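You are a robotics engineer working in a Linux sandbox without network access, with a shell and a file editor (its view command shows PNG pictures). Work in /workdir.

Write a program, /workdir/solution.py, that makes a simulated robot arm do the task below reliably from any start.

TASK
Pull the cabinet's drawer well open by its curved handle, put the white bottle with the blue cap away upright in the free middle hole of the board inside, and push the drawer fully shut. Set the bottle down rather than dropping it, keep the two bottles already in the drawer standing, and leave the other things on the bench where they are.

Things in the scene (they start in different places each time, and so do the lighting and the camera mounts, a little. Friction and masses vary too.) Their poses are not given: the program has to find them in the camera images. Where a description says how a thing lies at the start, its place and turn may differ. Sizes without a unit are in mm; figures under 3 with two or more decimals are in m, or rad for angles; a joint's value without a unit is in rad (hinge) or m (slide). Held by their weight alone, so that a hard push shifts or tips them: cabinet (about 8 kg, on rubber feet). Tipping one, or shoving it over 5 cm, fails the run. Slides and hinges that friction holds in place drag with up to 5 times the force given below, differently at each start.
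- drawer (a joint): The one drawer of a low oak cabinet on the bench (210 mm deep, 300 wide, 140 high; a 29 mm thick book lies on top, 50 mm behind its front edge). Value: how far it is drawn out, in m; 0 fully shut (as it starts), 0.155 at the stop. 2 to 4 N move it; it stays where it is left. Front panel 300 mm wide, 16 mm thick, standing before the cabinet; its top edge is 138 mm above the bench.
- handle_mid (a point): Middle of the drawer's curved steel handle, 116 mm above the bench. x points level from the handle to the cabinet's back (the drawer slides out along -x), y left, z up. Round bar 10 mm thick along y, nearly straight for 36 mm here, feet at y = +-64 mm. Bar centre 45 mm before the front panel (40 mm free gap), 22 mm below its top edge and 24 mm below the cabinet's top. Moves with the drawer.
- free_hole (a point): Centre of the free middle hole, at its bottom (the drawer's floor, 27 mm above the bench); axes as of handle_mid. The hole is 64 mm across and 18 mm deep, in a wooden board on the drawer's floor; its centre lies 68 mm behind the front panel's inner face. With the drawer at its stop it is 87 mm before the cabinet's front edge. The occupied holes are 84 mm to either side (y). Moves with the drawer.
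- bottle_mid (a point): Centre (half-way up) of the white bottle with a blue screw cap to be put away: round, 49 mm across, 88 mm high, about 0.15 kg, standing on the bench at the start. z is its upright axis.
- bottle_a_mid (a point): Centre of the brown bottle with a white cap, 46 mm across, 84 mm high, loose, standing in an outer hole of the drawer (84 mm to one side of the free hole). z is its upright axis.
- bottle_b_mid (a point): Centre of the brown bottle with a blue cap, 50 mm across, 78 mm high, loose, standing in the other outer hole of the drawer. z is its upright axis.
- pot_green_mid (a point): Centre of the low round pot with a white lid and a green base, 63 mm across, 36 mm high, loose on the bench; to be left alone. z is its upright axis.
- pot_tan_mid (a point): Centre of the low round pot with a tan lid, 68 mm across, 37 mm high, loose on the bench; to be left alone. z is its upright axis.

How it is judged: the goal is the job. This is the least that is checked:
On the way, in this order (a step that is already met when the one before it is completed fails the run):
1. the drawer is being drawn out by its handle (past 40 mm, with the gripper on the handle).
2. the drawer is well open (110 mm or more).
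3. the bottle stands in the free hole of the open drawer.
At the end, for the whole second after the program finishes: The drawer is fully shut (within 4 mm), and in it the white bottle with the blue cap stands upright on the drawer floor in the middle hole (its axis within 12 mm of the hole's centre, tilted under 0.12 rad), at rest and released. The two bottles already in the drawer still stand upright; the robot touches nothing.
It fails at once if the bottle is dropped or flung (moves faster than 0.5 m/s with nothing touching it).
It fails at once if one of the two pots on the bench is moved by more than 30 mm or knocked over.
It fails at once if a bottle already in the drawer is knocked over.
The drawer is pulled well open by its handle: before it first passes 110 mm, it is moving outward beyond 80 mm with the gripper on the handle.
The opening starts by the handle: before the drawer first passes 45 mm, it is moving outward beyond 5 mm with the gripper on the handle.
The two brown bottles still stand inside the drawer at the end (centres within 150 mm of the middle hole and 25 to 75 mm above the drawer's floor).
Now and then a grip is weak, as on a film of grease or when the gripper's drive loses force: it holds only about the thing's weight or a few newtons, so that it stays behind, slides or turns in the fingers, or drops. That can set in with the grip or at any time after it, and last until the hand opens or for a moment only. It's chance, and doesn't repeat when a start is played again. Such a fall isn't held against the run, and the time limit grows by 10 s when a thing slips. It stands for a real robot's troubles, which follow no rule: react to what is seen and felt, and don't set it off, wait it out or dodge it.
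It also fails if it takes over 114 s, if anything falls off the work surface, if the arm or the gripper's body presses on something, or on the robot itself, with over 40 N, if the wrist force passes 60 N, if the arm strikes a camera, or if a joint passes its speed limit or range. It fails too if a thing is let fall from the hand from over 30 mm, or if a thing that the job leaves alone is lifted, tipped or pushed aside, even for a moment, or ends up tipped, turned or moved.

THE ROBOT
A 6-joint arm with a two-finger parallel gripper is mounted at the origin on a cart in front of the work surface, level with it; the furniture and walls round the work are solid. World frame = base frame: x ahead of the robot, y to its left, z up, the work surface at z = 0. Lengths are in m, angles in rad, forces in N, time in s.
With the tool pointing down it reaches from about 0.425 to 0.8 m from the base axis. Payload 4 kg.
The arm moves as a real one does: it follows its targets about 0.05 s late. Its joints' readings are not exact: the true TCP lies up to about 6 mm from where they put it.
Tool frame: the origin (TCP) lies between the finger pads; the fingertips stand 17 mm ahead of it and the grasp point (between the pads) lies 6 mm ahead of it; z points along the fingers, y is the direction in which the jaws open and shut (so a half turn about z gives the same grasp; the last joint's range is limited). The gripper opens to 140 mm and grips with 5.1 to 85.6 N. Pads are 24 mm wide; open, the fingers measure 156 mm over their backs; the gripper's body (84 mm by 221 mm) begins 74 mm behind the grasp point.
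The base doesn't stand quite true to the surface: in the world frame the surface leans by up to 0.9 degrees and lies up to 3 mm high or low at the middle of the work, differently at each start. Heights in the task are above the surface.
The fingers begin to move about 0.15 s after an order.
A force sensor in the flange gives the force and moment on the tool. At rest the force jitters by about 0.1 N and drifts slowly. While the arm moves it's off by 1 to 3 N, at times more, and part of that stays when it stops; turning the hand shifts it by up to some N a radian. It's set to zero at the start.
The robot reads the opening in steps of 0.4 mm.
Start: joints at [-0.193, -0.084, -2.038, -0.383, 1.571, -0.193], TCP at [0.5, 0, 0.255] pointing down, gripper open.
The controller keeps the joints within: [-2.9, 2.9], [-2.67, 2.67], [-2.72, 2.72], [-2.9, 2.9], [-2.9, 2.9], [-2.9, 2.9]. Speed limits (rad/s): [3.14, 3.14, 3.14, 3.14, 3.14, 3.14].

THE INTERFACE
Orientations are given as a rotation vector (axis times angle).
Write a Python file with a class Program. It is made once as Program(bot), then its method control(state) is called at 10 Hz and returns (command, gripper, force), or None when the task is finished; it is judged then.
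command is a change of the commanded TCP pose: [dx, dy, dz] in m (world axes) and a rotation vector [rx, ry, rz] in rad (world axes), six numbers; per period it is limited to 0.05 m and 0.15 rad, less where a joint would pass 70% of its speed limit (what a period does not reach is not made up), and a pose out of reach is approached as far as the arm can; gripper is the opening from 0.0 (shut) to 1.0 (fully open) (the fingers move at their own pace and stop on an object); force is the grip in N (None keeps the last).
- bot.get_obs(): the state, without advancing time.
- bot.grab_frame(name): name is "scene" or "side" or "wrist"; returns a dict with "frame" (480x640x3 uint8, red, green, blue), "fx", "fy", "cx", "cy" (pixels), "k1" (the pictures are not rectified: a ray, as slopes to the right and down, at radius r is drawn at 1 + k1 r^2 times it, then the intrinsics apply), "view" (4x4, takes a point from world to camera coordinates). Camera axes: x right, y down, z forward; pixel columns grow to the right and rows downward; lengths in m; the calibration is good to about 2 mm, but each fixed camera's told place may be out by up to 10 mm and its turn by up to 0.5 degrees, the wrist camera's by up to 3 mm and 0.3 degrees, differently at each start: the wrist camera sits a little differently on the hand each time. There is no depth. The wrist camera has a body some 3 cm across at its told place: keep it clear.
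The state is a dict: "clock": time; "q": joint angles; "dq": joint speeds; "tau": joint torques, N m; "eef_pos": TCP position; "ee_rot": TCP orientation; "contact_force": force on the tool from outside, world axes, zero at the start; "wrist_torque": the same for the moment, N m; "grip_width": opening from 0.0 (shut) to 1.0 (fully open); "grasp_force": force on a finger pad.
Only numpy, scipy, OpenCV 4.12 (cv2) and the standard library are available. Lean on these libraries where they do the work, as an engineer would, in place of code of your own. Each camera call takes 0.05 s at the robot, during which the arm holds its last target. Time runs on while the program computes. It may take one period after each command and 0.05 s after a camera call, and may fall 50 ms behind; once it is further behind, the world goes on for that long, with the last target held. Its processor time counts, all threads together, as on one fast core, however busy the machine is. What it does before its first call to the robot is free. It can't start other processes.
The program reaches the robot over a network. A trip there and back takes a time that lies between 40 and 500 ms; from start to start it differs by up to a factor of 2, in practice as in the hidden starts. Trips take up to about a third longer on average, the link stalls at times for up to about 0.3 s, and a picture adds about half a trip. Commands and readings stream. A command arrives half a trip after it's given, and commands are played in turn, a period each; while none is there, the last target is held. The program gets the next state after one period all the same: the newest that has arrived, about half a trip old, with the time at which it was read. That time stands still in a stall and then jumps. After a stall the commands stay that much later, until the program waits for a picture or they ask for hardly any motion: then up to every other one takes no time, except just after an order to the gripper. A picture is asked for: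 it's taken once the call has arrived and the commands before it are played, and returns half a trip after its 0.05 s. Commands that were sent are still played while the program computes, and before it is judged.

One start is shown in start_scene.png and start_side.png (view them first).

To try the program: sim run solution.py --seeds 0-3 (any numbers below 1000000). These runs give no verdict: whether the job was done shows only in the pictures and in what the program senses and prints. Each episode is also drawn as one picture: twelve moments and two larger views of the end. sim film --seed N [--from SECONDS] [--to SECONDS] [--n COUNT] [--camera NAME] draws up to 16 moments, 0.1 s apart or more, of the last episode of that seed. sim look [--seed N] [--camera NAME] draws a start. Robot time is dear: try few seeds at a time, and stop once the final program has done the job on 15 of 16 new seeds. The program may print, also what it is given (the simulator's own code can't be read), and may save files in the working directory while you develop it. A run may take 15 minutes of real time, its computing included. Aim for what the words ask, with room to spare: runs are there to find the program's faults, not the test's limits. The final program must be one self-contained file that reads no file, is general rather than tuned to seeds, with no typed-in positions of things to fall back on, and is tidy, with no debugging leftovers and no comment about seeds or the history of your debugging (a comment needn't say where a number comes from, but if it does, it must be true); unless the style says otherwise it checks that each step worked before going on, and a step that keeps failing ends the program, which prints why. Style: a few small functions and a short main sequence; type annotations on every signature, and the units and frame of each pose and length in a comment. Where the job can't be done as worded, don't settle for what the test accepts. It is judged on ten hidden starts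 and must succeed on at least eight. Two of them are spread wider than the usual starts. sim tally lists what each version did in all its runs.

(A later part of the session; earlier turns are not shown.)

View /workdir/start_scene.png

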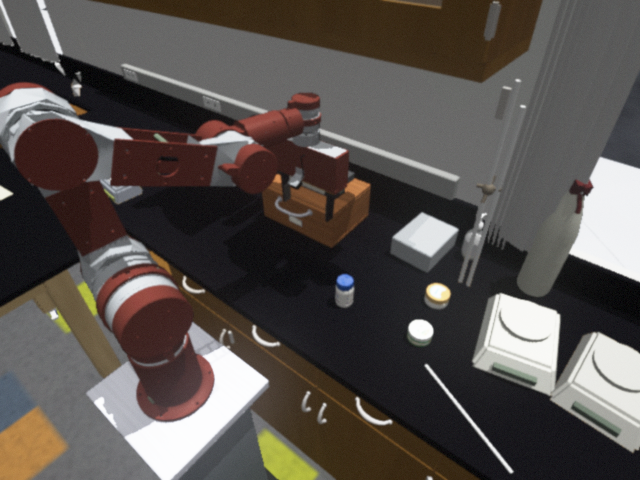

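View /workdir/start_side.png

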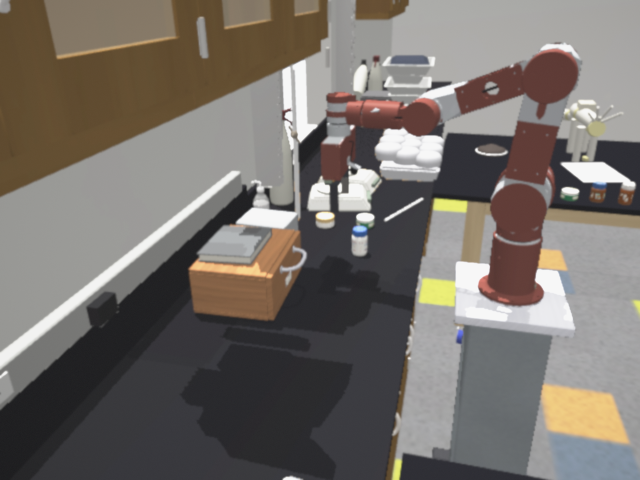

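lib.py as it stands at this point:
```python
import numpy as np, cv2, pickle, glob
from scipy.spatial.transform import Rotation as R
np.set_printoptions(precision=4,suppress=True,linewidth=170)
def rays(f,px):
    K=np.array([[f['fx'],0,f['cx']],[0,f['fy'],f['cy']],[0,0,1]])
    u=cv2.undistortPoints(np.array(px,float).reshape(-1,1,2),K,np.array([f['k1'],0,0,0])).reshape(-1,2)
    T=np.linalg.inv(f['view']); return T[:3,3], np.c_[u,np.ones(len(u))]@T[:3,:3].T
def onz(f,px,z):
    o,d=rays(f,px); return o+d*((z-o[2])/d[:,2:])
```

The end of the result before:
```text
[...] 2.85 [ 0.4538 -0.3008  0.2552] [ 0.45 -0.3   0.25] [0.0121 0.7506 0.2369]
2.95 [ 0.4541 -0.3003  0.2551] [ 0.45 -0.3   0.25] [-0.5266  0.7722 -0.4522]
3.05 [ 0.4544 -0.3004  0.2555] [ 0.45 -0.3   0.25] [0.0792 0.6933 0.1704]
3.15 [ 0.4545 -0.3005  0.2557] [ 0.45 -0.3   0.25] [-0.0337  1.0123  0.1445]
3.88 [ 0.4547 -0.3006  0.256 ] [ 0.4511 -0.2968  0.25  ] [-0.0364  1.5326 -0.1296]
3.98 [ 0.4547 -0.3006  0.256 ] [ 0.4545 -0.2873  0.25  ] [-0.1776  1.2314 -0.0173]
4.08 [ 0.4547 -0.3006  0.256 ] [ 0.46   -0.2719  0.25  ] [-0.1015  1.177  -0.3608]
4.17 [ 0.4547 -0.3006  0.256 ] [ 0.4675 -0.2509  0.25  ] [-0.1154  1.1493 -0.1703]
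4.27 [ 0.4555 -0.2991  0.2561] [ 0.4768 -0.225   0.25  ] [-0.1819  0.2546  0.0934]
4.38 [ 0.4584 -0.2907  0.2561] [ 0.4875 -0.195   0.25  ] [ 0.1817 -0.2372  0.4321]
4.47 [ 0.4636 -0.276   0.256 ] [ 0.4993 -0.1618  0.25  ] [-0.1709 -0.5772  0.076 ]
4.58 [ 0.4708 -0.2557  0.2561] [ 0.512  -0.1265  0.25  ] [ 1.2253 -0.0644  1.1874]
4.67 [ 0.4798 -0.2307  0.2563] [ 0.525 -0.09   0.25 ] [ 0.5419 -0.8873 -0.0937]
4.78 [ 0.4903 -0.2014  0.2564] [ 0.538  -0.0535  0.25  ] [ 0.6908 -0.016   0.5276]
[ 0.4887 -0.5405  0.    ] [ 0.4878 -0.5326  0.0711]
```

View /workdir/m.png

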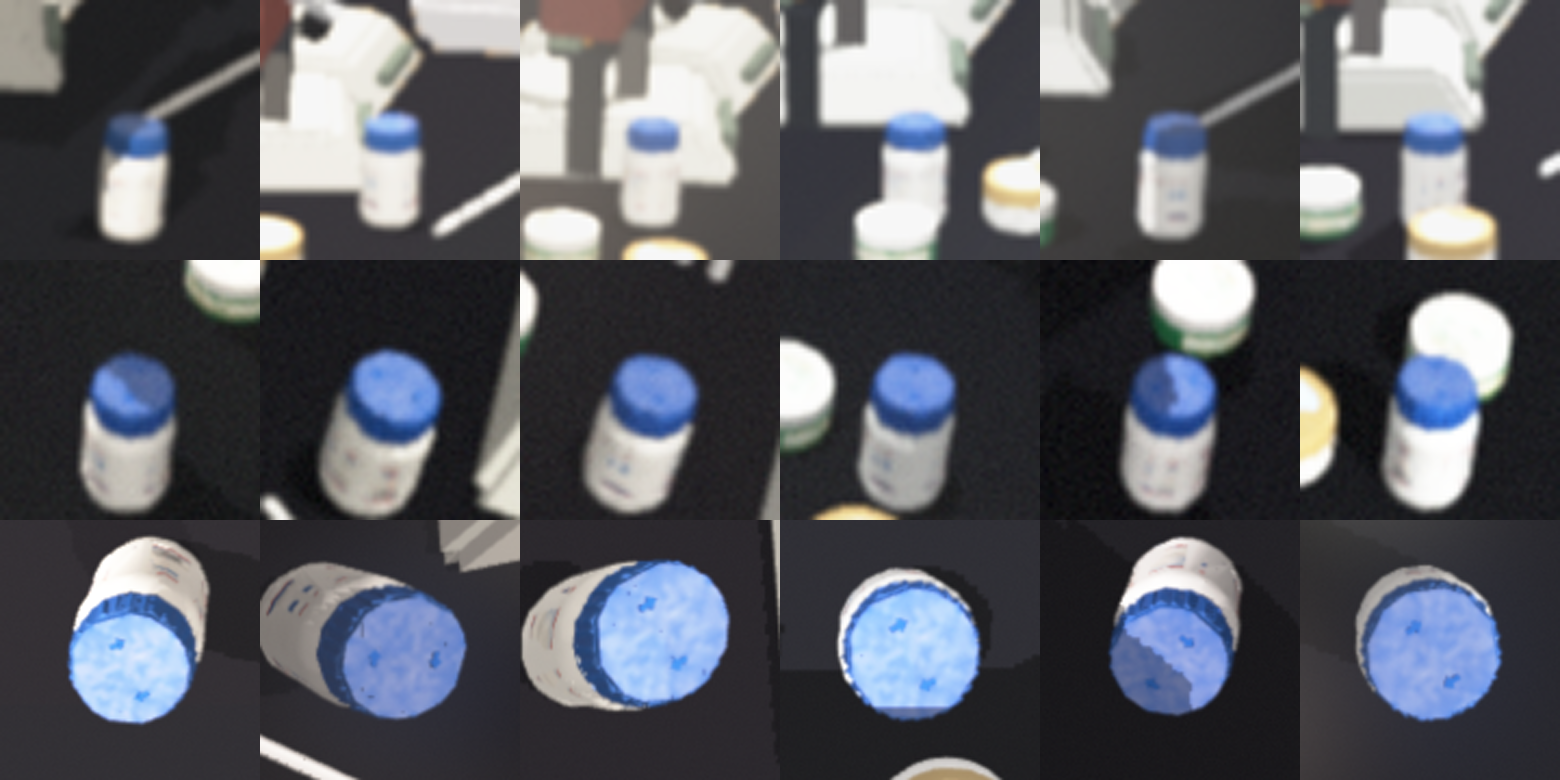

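```bash
cd /workdir; cat > t1.py <<'E'
from lib import *
from scipy.optimize import least_squares
from scipy.spatial import ConvexHull
import time
def slopes(f,px):
    K=np.array([[f['fx'],0,f['cx']],[0,f['fy'],f['cy']],[0,0,1]])
    return cv2.undistortPoints(np.array(px,float).reshape(-1,1,2),K,np.array([f['k1'],0,0,0])).reshape(-1,2)
def fit(f,px,shape,x0):
    s=slopes(f,px)
    def res(x):
        c=shape(x)@f['view'][:3,:3].T+f['view'][:3,3]; e=ConvexHull(c[:,:2]/c[:,2:]).equations
        return (s@e[:,:2].T+e[:,2]).max(1)*f['fx']
    x=least_squares(res,x0,loss='soft_l1',f_scale=3,x_scale=.01).x
    r=least_squares(res,x,loss='cauchy',x_scale=.01)
    return r.x,np.mean(abs(r.fun)<1.5)
def blob(f,lo,hi,z):
    m=cv2.inRange(cv2.cvtColor(f['frame'],cv2.COLOR_RGB2HSV),lo,hi);m=cv2.morphologyEx(m,cv2.MORPH_OPEN,np.ones((3,3)))
    cs=[c[:,0] for c in cv2.findContours(m,cv2.RETR_EXTERNAL,cv2.CHAIN_APPROX_NONE)[0]]
    cs=[c for c in cs if len(c)>20 and (lambda p:.28<p[0]<1 and abs(p[1])<.65)(onz(f,c.mean(0),z)[0])]
    c=max(cs,key=cv2.contourArea);return c[(c.min(1)>1)&(c[:,0]<638)&(c[:,1]<478)],m
B=np.array([[x,y,z] for y in(-.15,.15) for x,z in((.045,.005),(.045,.138),(.061,.14),(.271,.14),(.271,.003))])
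box=lambda x:R.from_euler('z',x[2]).apply(B)+[x[0],x[1],x[3] if len(x)>3 else 0]
a=np.linspace(0,2*np.pi,32,endpoint=False)
cyl=lambda r,h:np.vstack([np.c_[r*np.cos(a),r*np.sin(a),a*0+z] for z in(0,-h)])
ims=[]
for p in sorted(glob.glob('d/s*')):
    d=pickle.load(open(p,'rb'));print(p);row=[]
    for k in('side','c0','c1'):
        c,m=blob(d[k],(8,60,60),(28,255,255),.08);t=time.time()
        x0=np.r_[onz(d[k],c.mean(0),.07)[0,:2]-[.158,0],0] if k=='side' else np.r_[xs,0]
        x,q=fit(d[k],c,box,x0);print(k,x0,x,q,time.time()-t)
        if k=='side':xs=x
        im=d[k]['frame'].copy();im[m>0]//=2;im[c[:,1],c[:,0]]=(0,255,0);row.append(im)
    ims.append(np.hstack(row))
    for k in('scene','b'):
        c,m=blob(d[k],(98,60,60),(120,255,255),.08);x0=onz(d[k],c.mean(0),.08)[0]
        print(k,fit(d[k],c,lambda x:cyl(x[2],x[3])+[x[0],x[1],.088],[x0[0],x0[1],.021,.018]))
cv2.imwrite('m.png',cv2.resize(np.vstack(ims)[...,::-1],None,fx=.7,fy=.7,interpolation=cv2.INTER_AREA))
E
python3 t1.py
```

View /workdir/m.png

```text
d/s33244.pkl
side [0.5467 0.1702 0.    ] [0.5733 0.0941 0.1845] 0.62 0.015073776245117188
c0 [0.5733 0.0941 0.1845 0.    ] [ 0.5639  0.089   0.1661 -0.0031] 0.5925457991156032 0.016037702560424805
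c1 [0.5733 0.0941 0.1845 0.    ] [ 0.57    0.0519  0.1676 -0.0459] 0.5011547344110855 0.019137859344482422
scene (array([ 0.3847, -0.2573,  0.0242,  0.0135]), np.float64(1.0))
b (array([ 0.3802, -0.2592,  0.0235,  0.0118]), np.float64(0.8037383177570093))
d/s44927.pkl
side [0.4844 0.2163 0.    ] [0.5084 0.1433 0.1701] 0.6311475409836066 0.01115870475769043
c0 [0.5084 0.1433 0.1701 0.    ] [ 0.497   0.1335  0.1652 -0.0369] 0.4271084337349398 0.024359941482543945
c1 [0.5084 0.1433 0.1701 0.    ] [ 0.4996  0.0966  0.1651 -0.0795] 0.41548771407297097 0.03957319259643555
scene (array([ 0.4696, -0.4749,  0.0236,  0.0141]), np.float64(1.0))
b (array([ 0.4632, -0.4692,  0.0229,  0.0148]), np.float64(0.9786096256684492))
d/s74812.pkl
side [0.4819 0.2419 0.    ] [0.5476 0.1951 0.0238] 0.35804701627486435 0.012120485305786133
c0 [0.5476 0.1951 0.0238 0.    ] [ 0.5379  0.159   0.0222 -0.0346] 0.5356643356643357 0.013795614242553711
c1 [0.5476 0.1951 0.0238 0.    ] [ 0.5431  0.1103  0.0207 -0.0985] 0.5471502590673575 0.05804038047790527
scene (array([ 0.5548, -0.4308,  0.0243,  0.0155]), np.float64(1.0))
b (array([ 0.5417, -0.4274,  0.0226,  0.0132]), np.float64(0.9900990099009901))
d/s7732.pkl
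side [0.5546 0.2078 0.    ] [0.5883 0.1587 0.0556] 0.5084337349397591 0.008280038833618164
c0 [0.5883 0.1587 0.0556 0.    ] [ 0.5844  0.1306  0.0369 -0.0317] 0.5178962746530315 0.01617598533630371
c1 [0.5883 0.1587 0.0556 0.    ] [ 0.6049  0.0841  0.0214 -0.0897] 0.286673058485139 0.03454113006591797
scene (array([ 0.497 , -0.3204,  0.0245,  0.0154]), np.float64(1.0))
b (array([ 0.4926, -0.3173,  0.0227,  0.0169]), np.float64(1.0))
d/s95952.pkl
side [0.4715 0.0755 0.    ] [ 0.5074  0.0916 -0.155 ] 0.48758465011286684 0.007274150848388672
c0 [ 0.5074  0.0916 -0.155   0.    ] [ 0.4341  0.1292 -0.1724 -0.1134] 0.4569377990430622 0.03258252143859863
c1 [ 0.5074  0.0916 -0.155   0.    ] [ 0.4788  0.0946 -0.1689 -0.0462] 0.4745201853077432 0.041296958923339844
scene (array([ 0.3804, -0.2737,  0.0232,  0.0153]), np.float64(1.0))
b (array([ 0.3916, -0.2706,  0.0225,  0.013 ]), np.float64(1.0))
d/s99578.pkl
side [0.5143 0.1963 0.    ] [0.5459 0.158  0.019 ] 0.5779376498800959 0.007485628128051758
c0 [0.5459 0.158  0.019  0.    ] [ 0.5149  0.1585  0.0058 -0.0329] 0.5466666666666666 0.018308162689208984
c1 [0.5459 0.158  0.019  0.    ] [ 0.5056  0.0611  0.0079 -0.1835] 0.502851711026616 0.02189469337463379
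scene (array([ 0.5002, -0.3363,  0.0233,  0.0105]), np.float64(0.9814814814814815))
b (array([ 0.4917, -0.3289,  0.0229,  0.0206]), np.float64(0.9946808510638298))
```

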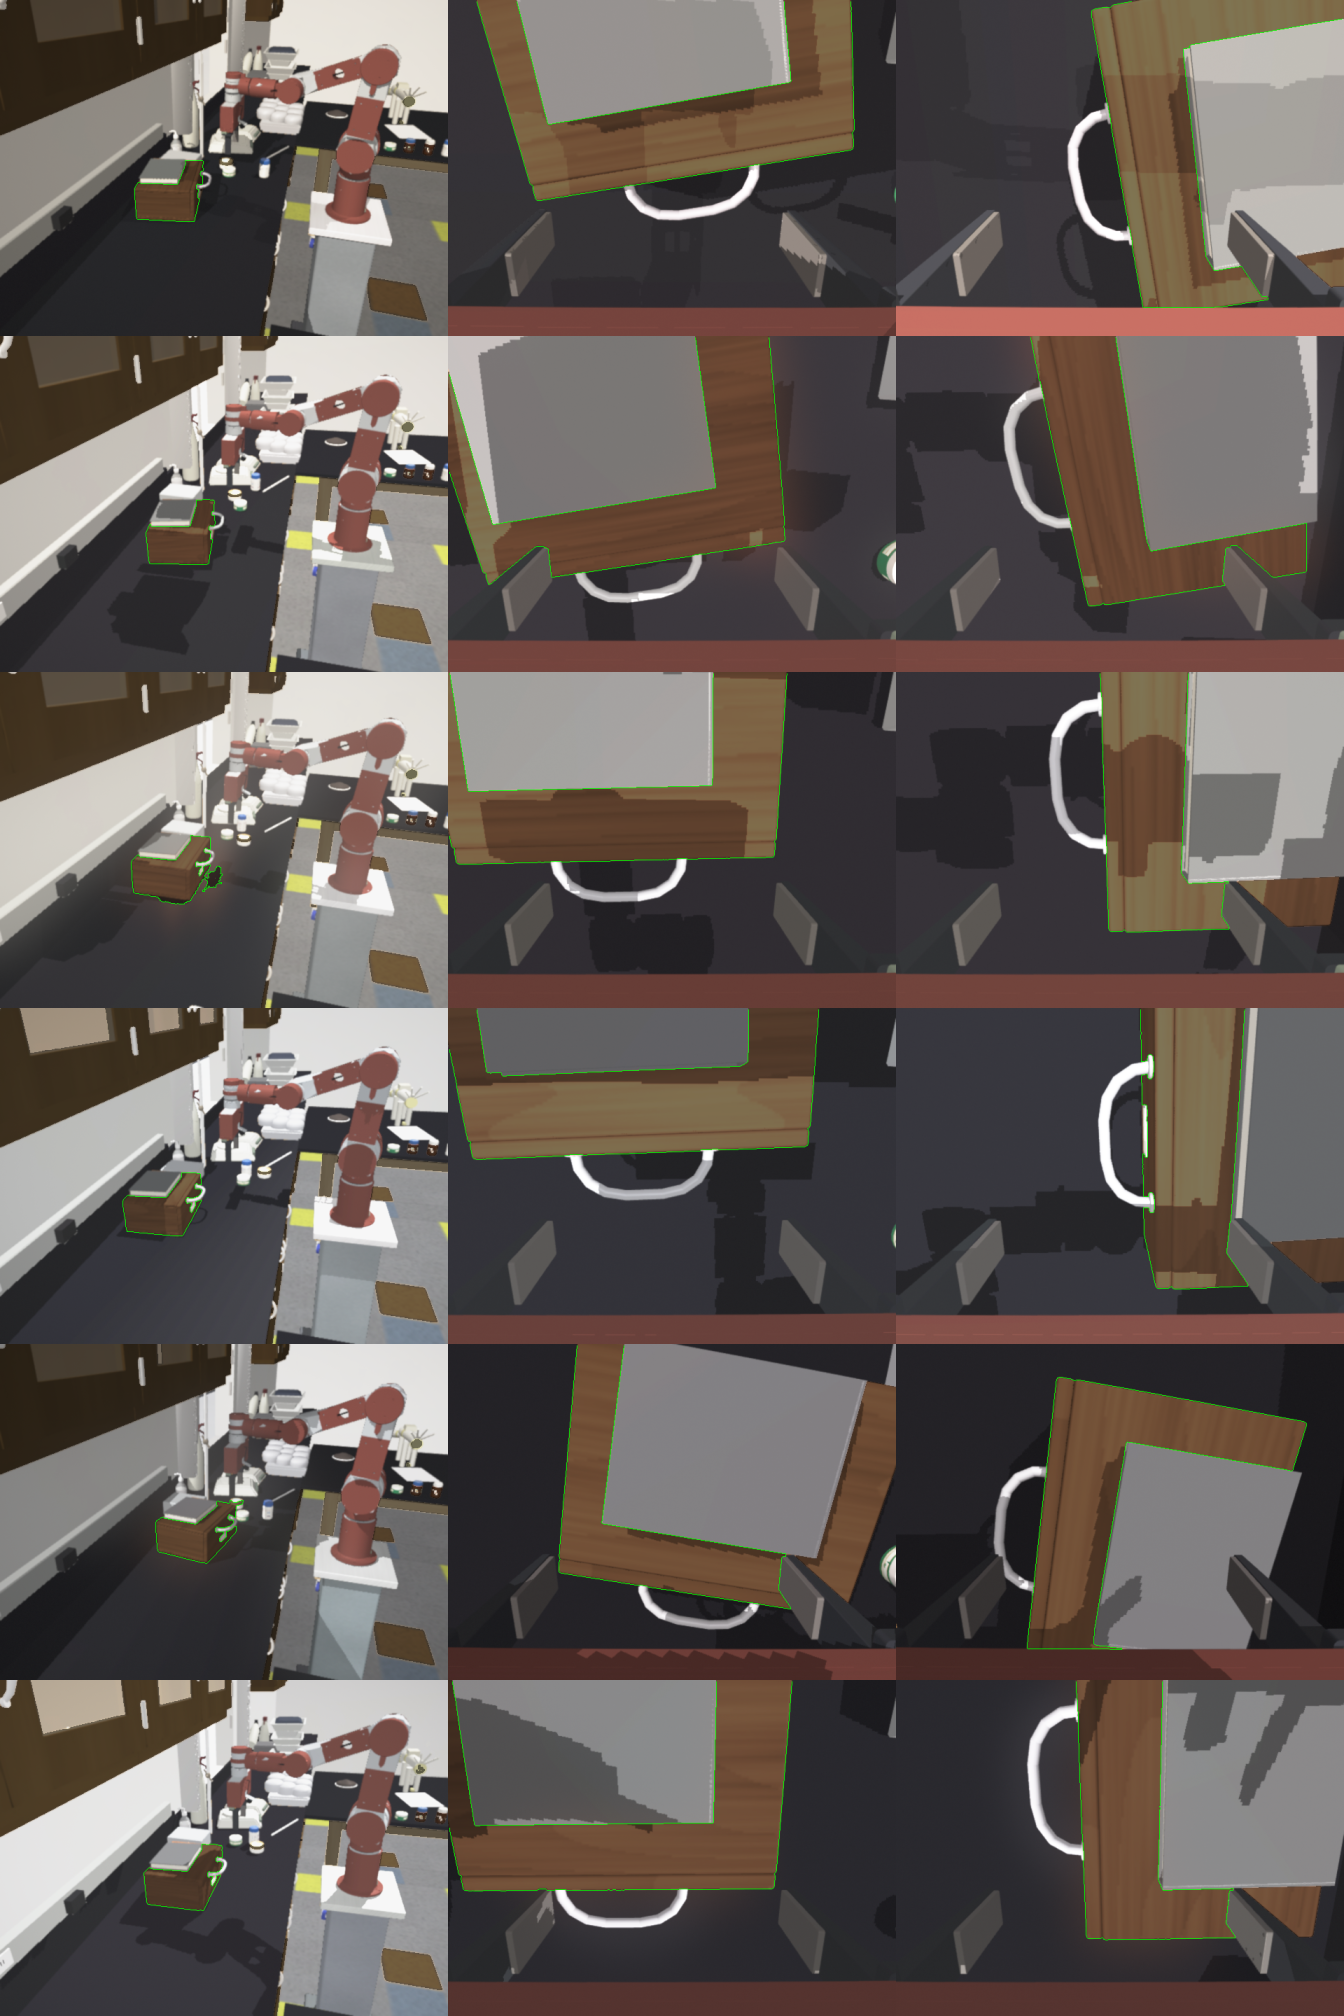

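```bash
cd /workdir; python3 - <<'E'
s=open('t1.py').read()
s=s.replace("c=max(cs,key=cv2.contourArea);","c=max(cs,key=cv2.contourArea);e=ConvexHull(c).equations;c=c[(c@e[:,:2].T+e[:,2]).max(1)>-2];")
s=s.replace("lo,hi);m=cv2.morph","lo,hi);m[np.ptp(f['frame'],axis=2)<28]=0;m=cv2.morph").replace(".max(1)*f['fx']",".max(1)*f['fx']+.5")
s=s.replace("        print(k,fit(d[k],c,lambda x:cyl(x[2]","        print(k,fit(d[k],c,lambda x:cyl(.023,.015)+x,x0),fit(d[k],c,lambda x:cyl(x[2]")
open('t1.py','w').write(s)
E
python3 t1.py
```

```text
d/s33244.pkl
side [0.5355 0.224  0.    ] [0.5718 0.0967 0.1766] 0.9778761061946902 0.00855875015258789
c0 [0.5718 0.0967 0.1766 0.    ] [ 0.5638  0.0891  0.1665 -0.0027] 0.9978700745473909 0.00937795639038086
c1 [0.5718 0.0967 0.1766 0.    ] [ 0.5653  0.0882  0.1686 -0.0014] 0.8603945371775418 0.011255025863647461
scene (array([ 0.3519, -0.2771,  0.1343]), np.float64(1.0)) (array([ 0.3842, -0.2574,  0.0249,  0.014 ]), np.float64(1.0))
b (array([ 0.3825, -0.2599,  0.0944]), np.float64(0.9595375722543352)) (array([ 0.3858, -0.2608,  0.0228, -0.0125]), np.float64(0.976878612716763))
d/s44927.pkl
side [0.4737 0.2631 0.    ] [0.5075 0.1457 0.1585] 0.983402489626556 0.007584571838378906
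c0 [0.5075 0.1457 0.1585 0.    ] [ 0.5077  0.1445  0.1661 -0.0076] 0.9898477157360406 0.008317708969116211
c1 [0.5075 0.1457 0.1585 0.    ] [ 0.5066  0.1396  0.1654 -0.0102] 0.93974175035868 0.007759571075439453
scene (array([ 0.439 , -0.4803,  0.1283]), np.float64(1.0)) (array([ 0.4702, -0.4749,  0.0242,  0.016 ]), np.float64(1.0))
b (array([ 0.4633, -0.469 ,  0.0882]), np.float64(0.9946524064171123)) (array([ 0.4633, -0.4691,  0.023 ,  0.0154]), np.float64(0.9946524064171123))
d/s74812.pkl
side [0.519  0.2799 0.    ] [0.549  0.1909 0.0156] 0.9758064516129032 0.006798744201660156
c0 [0.549  0.1909 0.0156 0.    ] [ 0.5466  0.1684  0.0235 -0.0061] 1.0 0.014373540878295898
c1 [0.549  0.1909 0.0156 0.    ] [ 0.5429  0.1145  0.0202 -0.0906] 0.9603603603603603 0.017110824584960938
scene (array([ 0.5003, -0.4419,  0.1462]), np.float64(1.0)) (array([ 0.5539, -0.4308,  0.025 ,  0.0156]), np.float64(1.0))
b (array([ 0.5418, -0.4288,  0.0845]), np.float64(0.9949748743718593)) (array([ 0.5417, -0.4273,  0.0229,  0.0133]), np.float64(0.9949748743718593))
d/s7732.pkl
side [0.5534 0.2621 0.    ] [0.5867 0.161  0.0439] 0.8589211618257261 0.007224082946777344
c0 [0.5867 0.161  0.0439 0.    ] [ 0.5889  0.1431  0.038  -0.0026] 1.0 0.010275602340698242
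c1 [0.5867 0.161  0.0439 0.    ] [ 0.5952  0.1045  0.0403 -0.0561] 0.7466960352422908 0.01547551155090332
scene (array([ 0.4391, -0.3458,  0.156 ]), np.float64(1.0)) (array([ 0.4974, -0.3204,  0.025 ,  0.0172]), np.float64(1.0))
b (array([ 0.4927, -0.3172,  0.0888]), np.float64(1.0)) (array([ 0.4926, -0.3173,  0.023 ,  0.0177]), np.float64(1.0))
d/s95952.pkl
side [0.4909 0.173  0.    ] [ 0.5069  0.0929 -0.1627] 0.8985507246376812 0.007387399673461914
c0 [ 0.5069  0.0929 -0.1627  0.    ] [ 0.4753  0.0946 -0.1715 -0.0225] 0.9776119402985075 0.011232614517211914
c1 [ 0.5069  0.0929 -0.1627  0.    ] [ 0.4794  0.0941 -0.1693 -0.0409] 0.7632135306553911 0.038244009017944336
scene (array([ 0.3476, -0.2911,  0.1343]), np.float64(1.0)) (array([ 0.3806, -0.2736,  0.0244,  0.016 ]), np.float64(1.0))
b (array([ 0.3895, -0.2702,  0.0837]), np.float64(1.0)) (array([ 0.3917, -0.2706,  0.0229,  0.013 ]), np.float64(1.0))
d/s99578.pkl
side [0.5132 0.2481 0.    ] [0.5445 0.161  0.0015] 0.9554655870445344 0.0057086944580078125
c0 [0.5445 0.161  0.0015 0.    ] [ 0.5249  0.1672  0.007  -0.007 ] 0.9962871287128713 0.009435176849365234
c1 [0.5445 0.161  0.0015 0.    ] [0.5318 0.2008 0.0074 0.0522] 0.9729272419627749 0.011630773544311523
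scene (array([ 0.485 , -0.3416,  0.1074]), np.float64(0.9444444444444444)) (array([ 0.5007, -0.3361,  0.0245,  0.0116]), np.float64(0.9814814814814815))
b (array([ 0.4925, -0.3285,  0.0908]), np.float64(1.0)) (array([ 0.492 , -0.3287,  0.0231,  0.0191]), np.float64(1.0))
```

```bash
cd /workdir; cat > core.py <<'E'
from __future__ import annotations

from typing import Any, Callable, Generator, NamedTuple

import cv2
import numpy as np
from scipy.optimize import least_squares
from scipy.spatial import ConvexHull
from scipy.spatial.transform import Rotation

Array = np.ndarray
Frame = dict
Steps = Generator[tuple, None, Any]
UP = np.array([0.0, 0.0, 1.0])
START = np.array([0.5, 0.0, 0.255])
PERIOD = 0.1
STROKE = 0.140
PAD_AHEAD = 0.006
CABINET = np.array([[x, y, z] for y in (-0.15, 0.15) for x, z in
                    ((0.045, -0.111), (0.045, 0.022), (0.061, 0.024), (0.271, 0.024), (0.271, -0.113))])
OAK = ((8, 60, 60), (28, 255, 255))
BLUE = ((98, 55, 50), (120, 255, 255))
class Failure(Exception): pass
def cylinder(r,h):
    a=np.linspace(0,2*np.pi,32,endpoint=False)
    return np.vstack([np.c_[r*np.cos(a),r*np.sin(a),a*0+z] for z in(0,-h)])
CAP=cylinder(.023,.016)
def turn(yaw): return Rotation.from_euler('z',yaw)
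def down(yaw): return turn(yaw)*Rotation.from_euler('x',np.pi)
def slopes(f,px):
    K=np.array([[f['fx'],0,f['cx']],[0,f['fy'],f['cy']],[0,0,1]])
    return cv2.undistortPoints(np.array(px,float).reshape(-1,1,2),K,np.array([f['k1'],0,0,0])).reshape(-1,2)
def on_level(f,px,z):
    T=np.linalg.inv(f['view']);s=slopes(f,px);d=np.c_[s,np.ones(len(s))]@T[:3,:3].T
    return T[:3,3]+d*(z-T[2,3])/d[:,2:]
def fit(f,px,shape,x0):
    e=ConvexHull(px).equations;px=px[(px@e[:,:2].T+e[:,2]).max(1)>-2];px=px[(px.min(1)>1)&(px[:,0]<638)&(px[:,1]<478)]
    s=slopes(f,px)
    def res(x):
        c=shape(x)@f['view'][:3,:3].T+f['view'][:3,3]; e=ConvexHull(c[:,:2]/c[:,2:]).equations
        return (s@e[:,:2].T+e[:,2]).max(1)*f['fx']+.5
    x=least_squares(res,x0,loss='soft_l1',f_scale=3,x_scale=.01).x
    r=least_squares(res,x,loss='cauchy',x_scale=.01)
    return r.x,np.mean(abs(r.fun)<1.5)
def blobs(f,col,z,c0,rad):
    m=cv2.inRange(cv2.cvtColor(f['frame'],cv2.COLOR_RGB2HSV),*col);m[np.ptp(f['frame'],axis=2)<28]=0;m=cv2.morphologyEx(m,cv2.MORPH_OPEN,np.ones((3,3)))
    cs=[c[:,0] for c in cv2.findContours(m,cv2.RETR_EXTERNAL,cv2.CHAIN_APPROX_NONE)[0]]
    cs=[c for c in cs if len(c)>20 and np.all(abs(on_level(f,c.mean(0),z)[0,:2]-c0[:2])<rad)]
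    return sorted(cs,key=cv2.contourArea,reverse=True)
class Arm:
    def __init__(s,bot):
        s.bot=bot;s.pos=START.copy();s.rot=down(0);s.opening=STROKE;s.squeeze=20.;s.state={}
    def step(s,p,r):
        c=np.r_[p-s.pos,(r*s.rot.inv()).as_rotvec()];s.pos,s.rot=p,r
        return c,s.opening/STROKE,s.squeeze
    def wait(s,t):
        for i in range(int(t*10)): yield s.step(s.pos,s.rot)
    def move(s,p,r=None,v=.2,w=.8):
        p0,r0=s.pos,s.rot;r=r0 if r is None else r;a=(r*r0.inv()).as_rotvec()
        n=int(max(np.linalg.norm(p-p0)/v,np.linalg.norm(a)/.85,.3)*10)+1
        for u in (1-np.cos(np.linspace(0,np.pi,n+1)[1:]))/2: yield s.step(p0+(p-p0)*u,Rotation.from_rotvec(a*u)*r0)
        yield from s.wait(w)
    def grip(s,o,f):
        s.opening,s.squeeze=o,f; yield from s.wait(1.5)
def main(a):
    f=a.bot.grab_frame('side');c=blobs(f,OAK,.08,np.array([.63,0]),[.36,.65])[0]
    x,q=fit(f,c,lambda x:turn(x[2]).apply(CABINET)+[x[0],x[1],.116],np.r_[on_level(f,c.mean(0),.07)[0,:2]-[.158,0],0]);print(x,q)
    f=a.bot.grab_frame('scene');cap=on_level(f,blobs(f,BLUE,.08,np.array([.63,0]),[.36,.65])[0].mean(0),.08)[0]
    yaw=x[2];yield from a.move(np.r_[x[:2],.255],down(yaw))
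    f=a.bot.grab_frame('wrist');c=blobs(f,OAK,.14,x[:2]+[.15,0],.2)[0]
    x,q=fit(f,c,lambda x:turn(x[3]).apply(CABINET)+x[:3],np.r_[x[:2],.116,yaw]);print(x,q)
    h,yaw=x[:3],x[3];ax=turn(yaw).apply([1,0,0]);a.opening=.045
    yield from a.move(h+UP*.07,down(yaw+np.pi/2),w=0)
    yield from a.move(h+UP*.004-ax*.002,v=.06)
    yield from a.grip(0,30)
    yield from a.move(a.pos-ax*.145,v=.06)
    yield from a.grip(.045,30)
    yield from a.move(a.pos+UP*.07,w=0)
    hole=h+ax*(.129-.145)
    yield from a.move(np.r_[(hole-ax*.07)[:2],.22],down(yaw)); a.bot.grab_frame('wrist')
    yield from a.move(np.r_[cap[:2]-[.05,0],.2],down(0)); f=a.bot.grab_frame('wrist')
    cap,q=fit(f,blobs(f,BLUE,.08,cap,.06)[0],lambda x:CAP+x,cap);print(cap,q);a.opening=.075
    yield from a.move(np.r_[cap[:2],.125]); f=a.bot.grab_frame('wrist')
    cap,q=fit(f,blobs(f,BLUE,.08,cap,.06)[0],lambda x:CAP+x,cap);print(cap,q)
    yield from a.move(cap-UP*.028,v=.06)
    yield from a.grip(0,25)
    for p,r in((a.pos,None),(np.r_[a.pos[:2],.22],None),(np.r_[(hole-ax*.07)[:2],.22],down(yaw)),(np.r_[hole[:2],.2],None)):
        yield from a.move(p,r); f=a.bot.grab_frame('wrist');g=a.pos+UP*.028
        cap,q=fit(f,blobs(f,BLUE,g[2],g,.03)[0],lambda x:CAP+x,g);print(a.rot.inv().apply(cap-a.state['eef_pos']),q)
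    yield from a.move(np.r_[hole[:2],.115],v=.06);a.bot.grab_frame('wrist')
    for i in range(36): yield a.step(a.pos-UP*.001,a.rot)
    yield from a.wait(1);a.bot.grab_frame('wrist')
    yield from a.grip(.07,25)
    yield from a.move(np.r_[hole[:2],.2]);a.bot.grab_frame('wrist');a.opening=.045
    yield from a.move(h-ax*.145+UP*.08,down(yaw+np.pi/2),w=0)
    yield from a.move(h-ax*.145+UP*.004,v=.06)
    yield from a.grip(0,30)
    yield from a.move(h-ax*.012+UP*.004,v=.06)
    f0=a.state['contact_force']
    for i in range(50):
        if (f0-a.state['contact_force'])@ax>18:break
        yield a.step(a.pos+ax*.0005,a.rot)
    yield from a.wait(1)
    yield from a.grip(.045,30)
    yield from a.move(a.pos+UP*.07)
class Program:
    def __init__(s,bot): s.arm=Arm(bot);s.steps=main(s.arm)
    def control(s,st): s.arm.state=st;return next(s.steps,None)
E
cat > tail.py <<'E'

import pickle, time as _t
np.set_printoptions(precision=4,suppress=True,linewidth=150)
_P=Program
class _Bot:
    def __init__(s,b): s.b=b; s.frames=[]; s.t=0
    def get_obs(s): return s.b.get_obs()
    def grab_frame(s,n):
        f=s.b.grab_frame(n); s.frames.append(dict(f,name=n,t=s.t)); return f
class Program(_P):
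    def __init__(s,bot): s._b=_Bot(bot); s._log=[]; super().__init__(s._b)
    def control(s,st):
        s._b.t=st['clock']
        try: r=super().control(st)
        except Exception:
            import traceback; print(traceback.format_exc()); r=None
        s._log.append(dict(st,cmd=s.arm.pos.copy(),op=s.arm.opening))
        if r is None:
            k='r%06d'%int(s._b.frames[0]['frame'].sum()%1000000); print('log',k)
            pickle.dump((s._log,s._b.frames),open('/workdir/d/%s.pkl'%k,'wb'))
        return r
E
cat > show.py <<'E'
from lib import *
import sys
log,fr=pickle.load(open('d/%s.pkl'%sys.argv[1],'rb'))
if len(sys.argv)>2:
    for s in log[::int(sys.argv[4]) if len(sys.argv)>4 else 1]:
        if float(sys.argv[2])<=s['clock']<=float(sys.argv[3]): print('%.2f'%s['clock'],(s['cmd']*1e3).round(1),(s['eef_pos']*1e3).round(1),s['contact_force'].round(1),'%.0f %.1f %.1f'%(s['op']*1e3,s['grip_width']*140,s['grasp_force']))
ims=[cv2.putText(f['frame'].copy(),'%d %.1f'%(i,f['t']),(10,30),0,1,(0,255,0),2) for i,f in enumerate(fr)]
ims+=[ims[0]*0]*(-len(ims)%4)
cv2.imwrite('m.png',cv2.resize(np.vstack([np.hstack(ims[i:i+4]) for i in range(0,len(ims),4)])[...,::-1],None,fx=.7,fy=.7,interpolation=cv2.INTER_AREA))
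E
cat core.py tail.py > dev.py; sim run dev.py --seeds 3 | tee o.txt; python3 show.py $(awk '/log r/{print $2}' o.txt) 6 99 2
```

View /workdir/m.png

```text
seed 3: stopped at 56.84 s: the force at the wrist passed 60 N (56.84 s)
  peaks (forces smoothed over 0.04 s; joint_speed as a share of its limit): {'wrist_N': 60.12, 'joint_speed': 0.48}
  printed:
    [0.5338 0.0964 0.0086] 0.9449152542372882
    [0.5228 0.1104 0.1091 0.0326] 0.9882766705744431
    [ 0.5066 -0.3064  0.0819] 0.9954337899543378
    [ 0.5071 -0.3071  0.0799] 0.927007299270073
    [ 0.0004  0.0001 -0.0266] 0.8076923076923077
    [ 0.0005  0.0003 -0.0268] 0.8158567774936062
    [ 0.0002  0.0002 -0.0262] 0.8242894056847545
    [ 0.0001  0.0001 -0.0261] 0.8020833333333334
seed 3 drawn, picture: /workdir/pics/film_9_3.png
1 run
Traceback (most recent call last):
  File "/workdir/show.py", line 3, in <module>
    log,fr=pickle.load(open('d/%s.pkl'%sys.argv[1],'rb'))
                       ~~~~^^^^^^^^^^^^^^^^^^^^^^^^^^^^^
FileNotFoundError: [Errno 2] No such file or directory: 'd/6.pkl'
```

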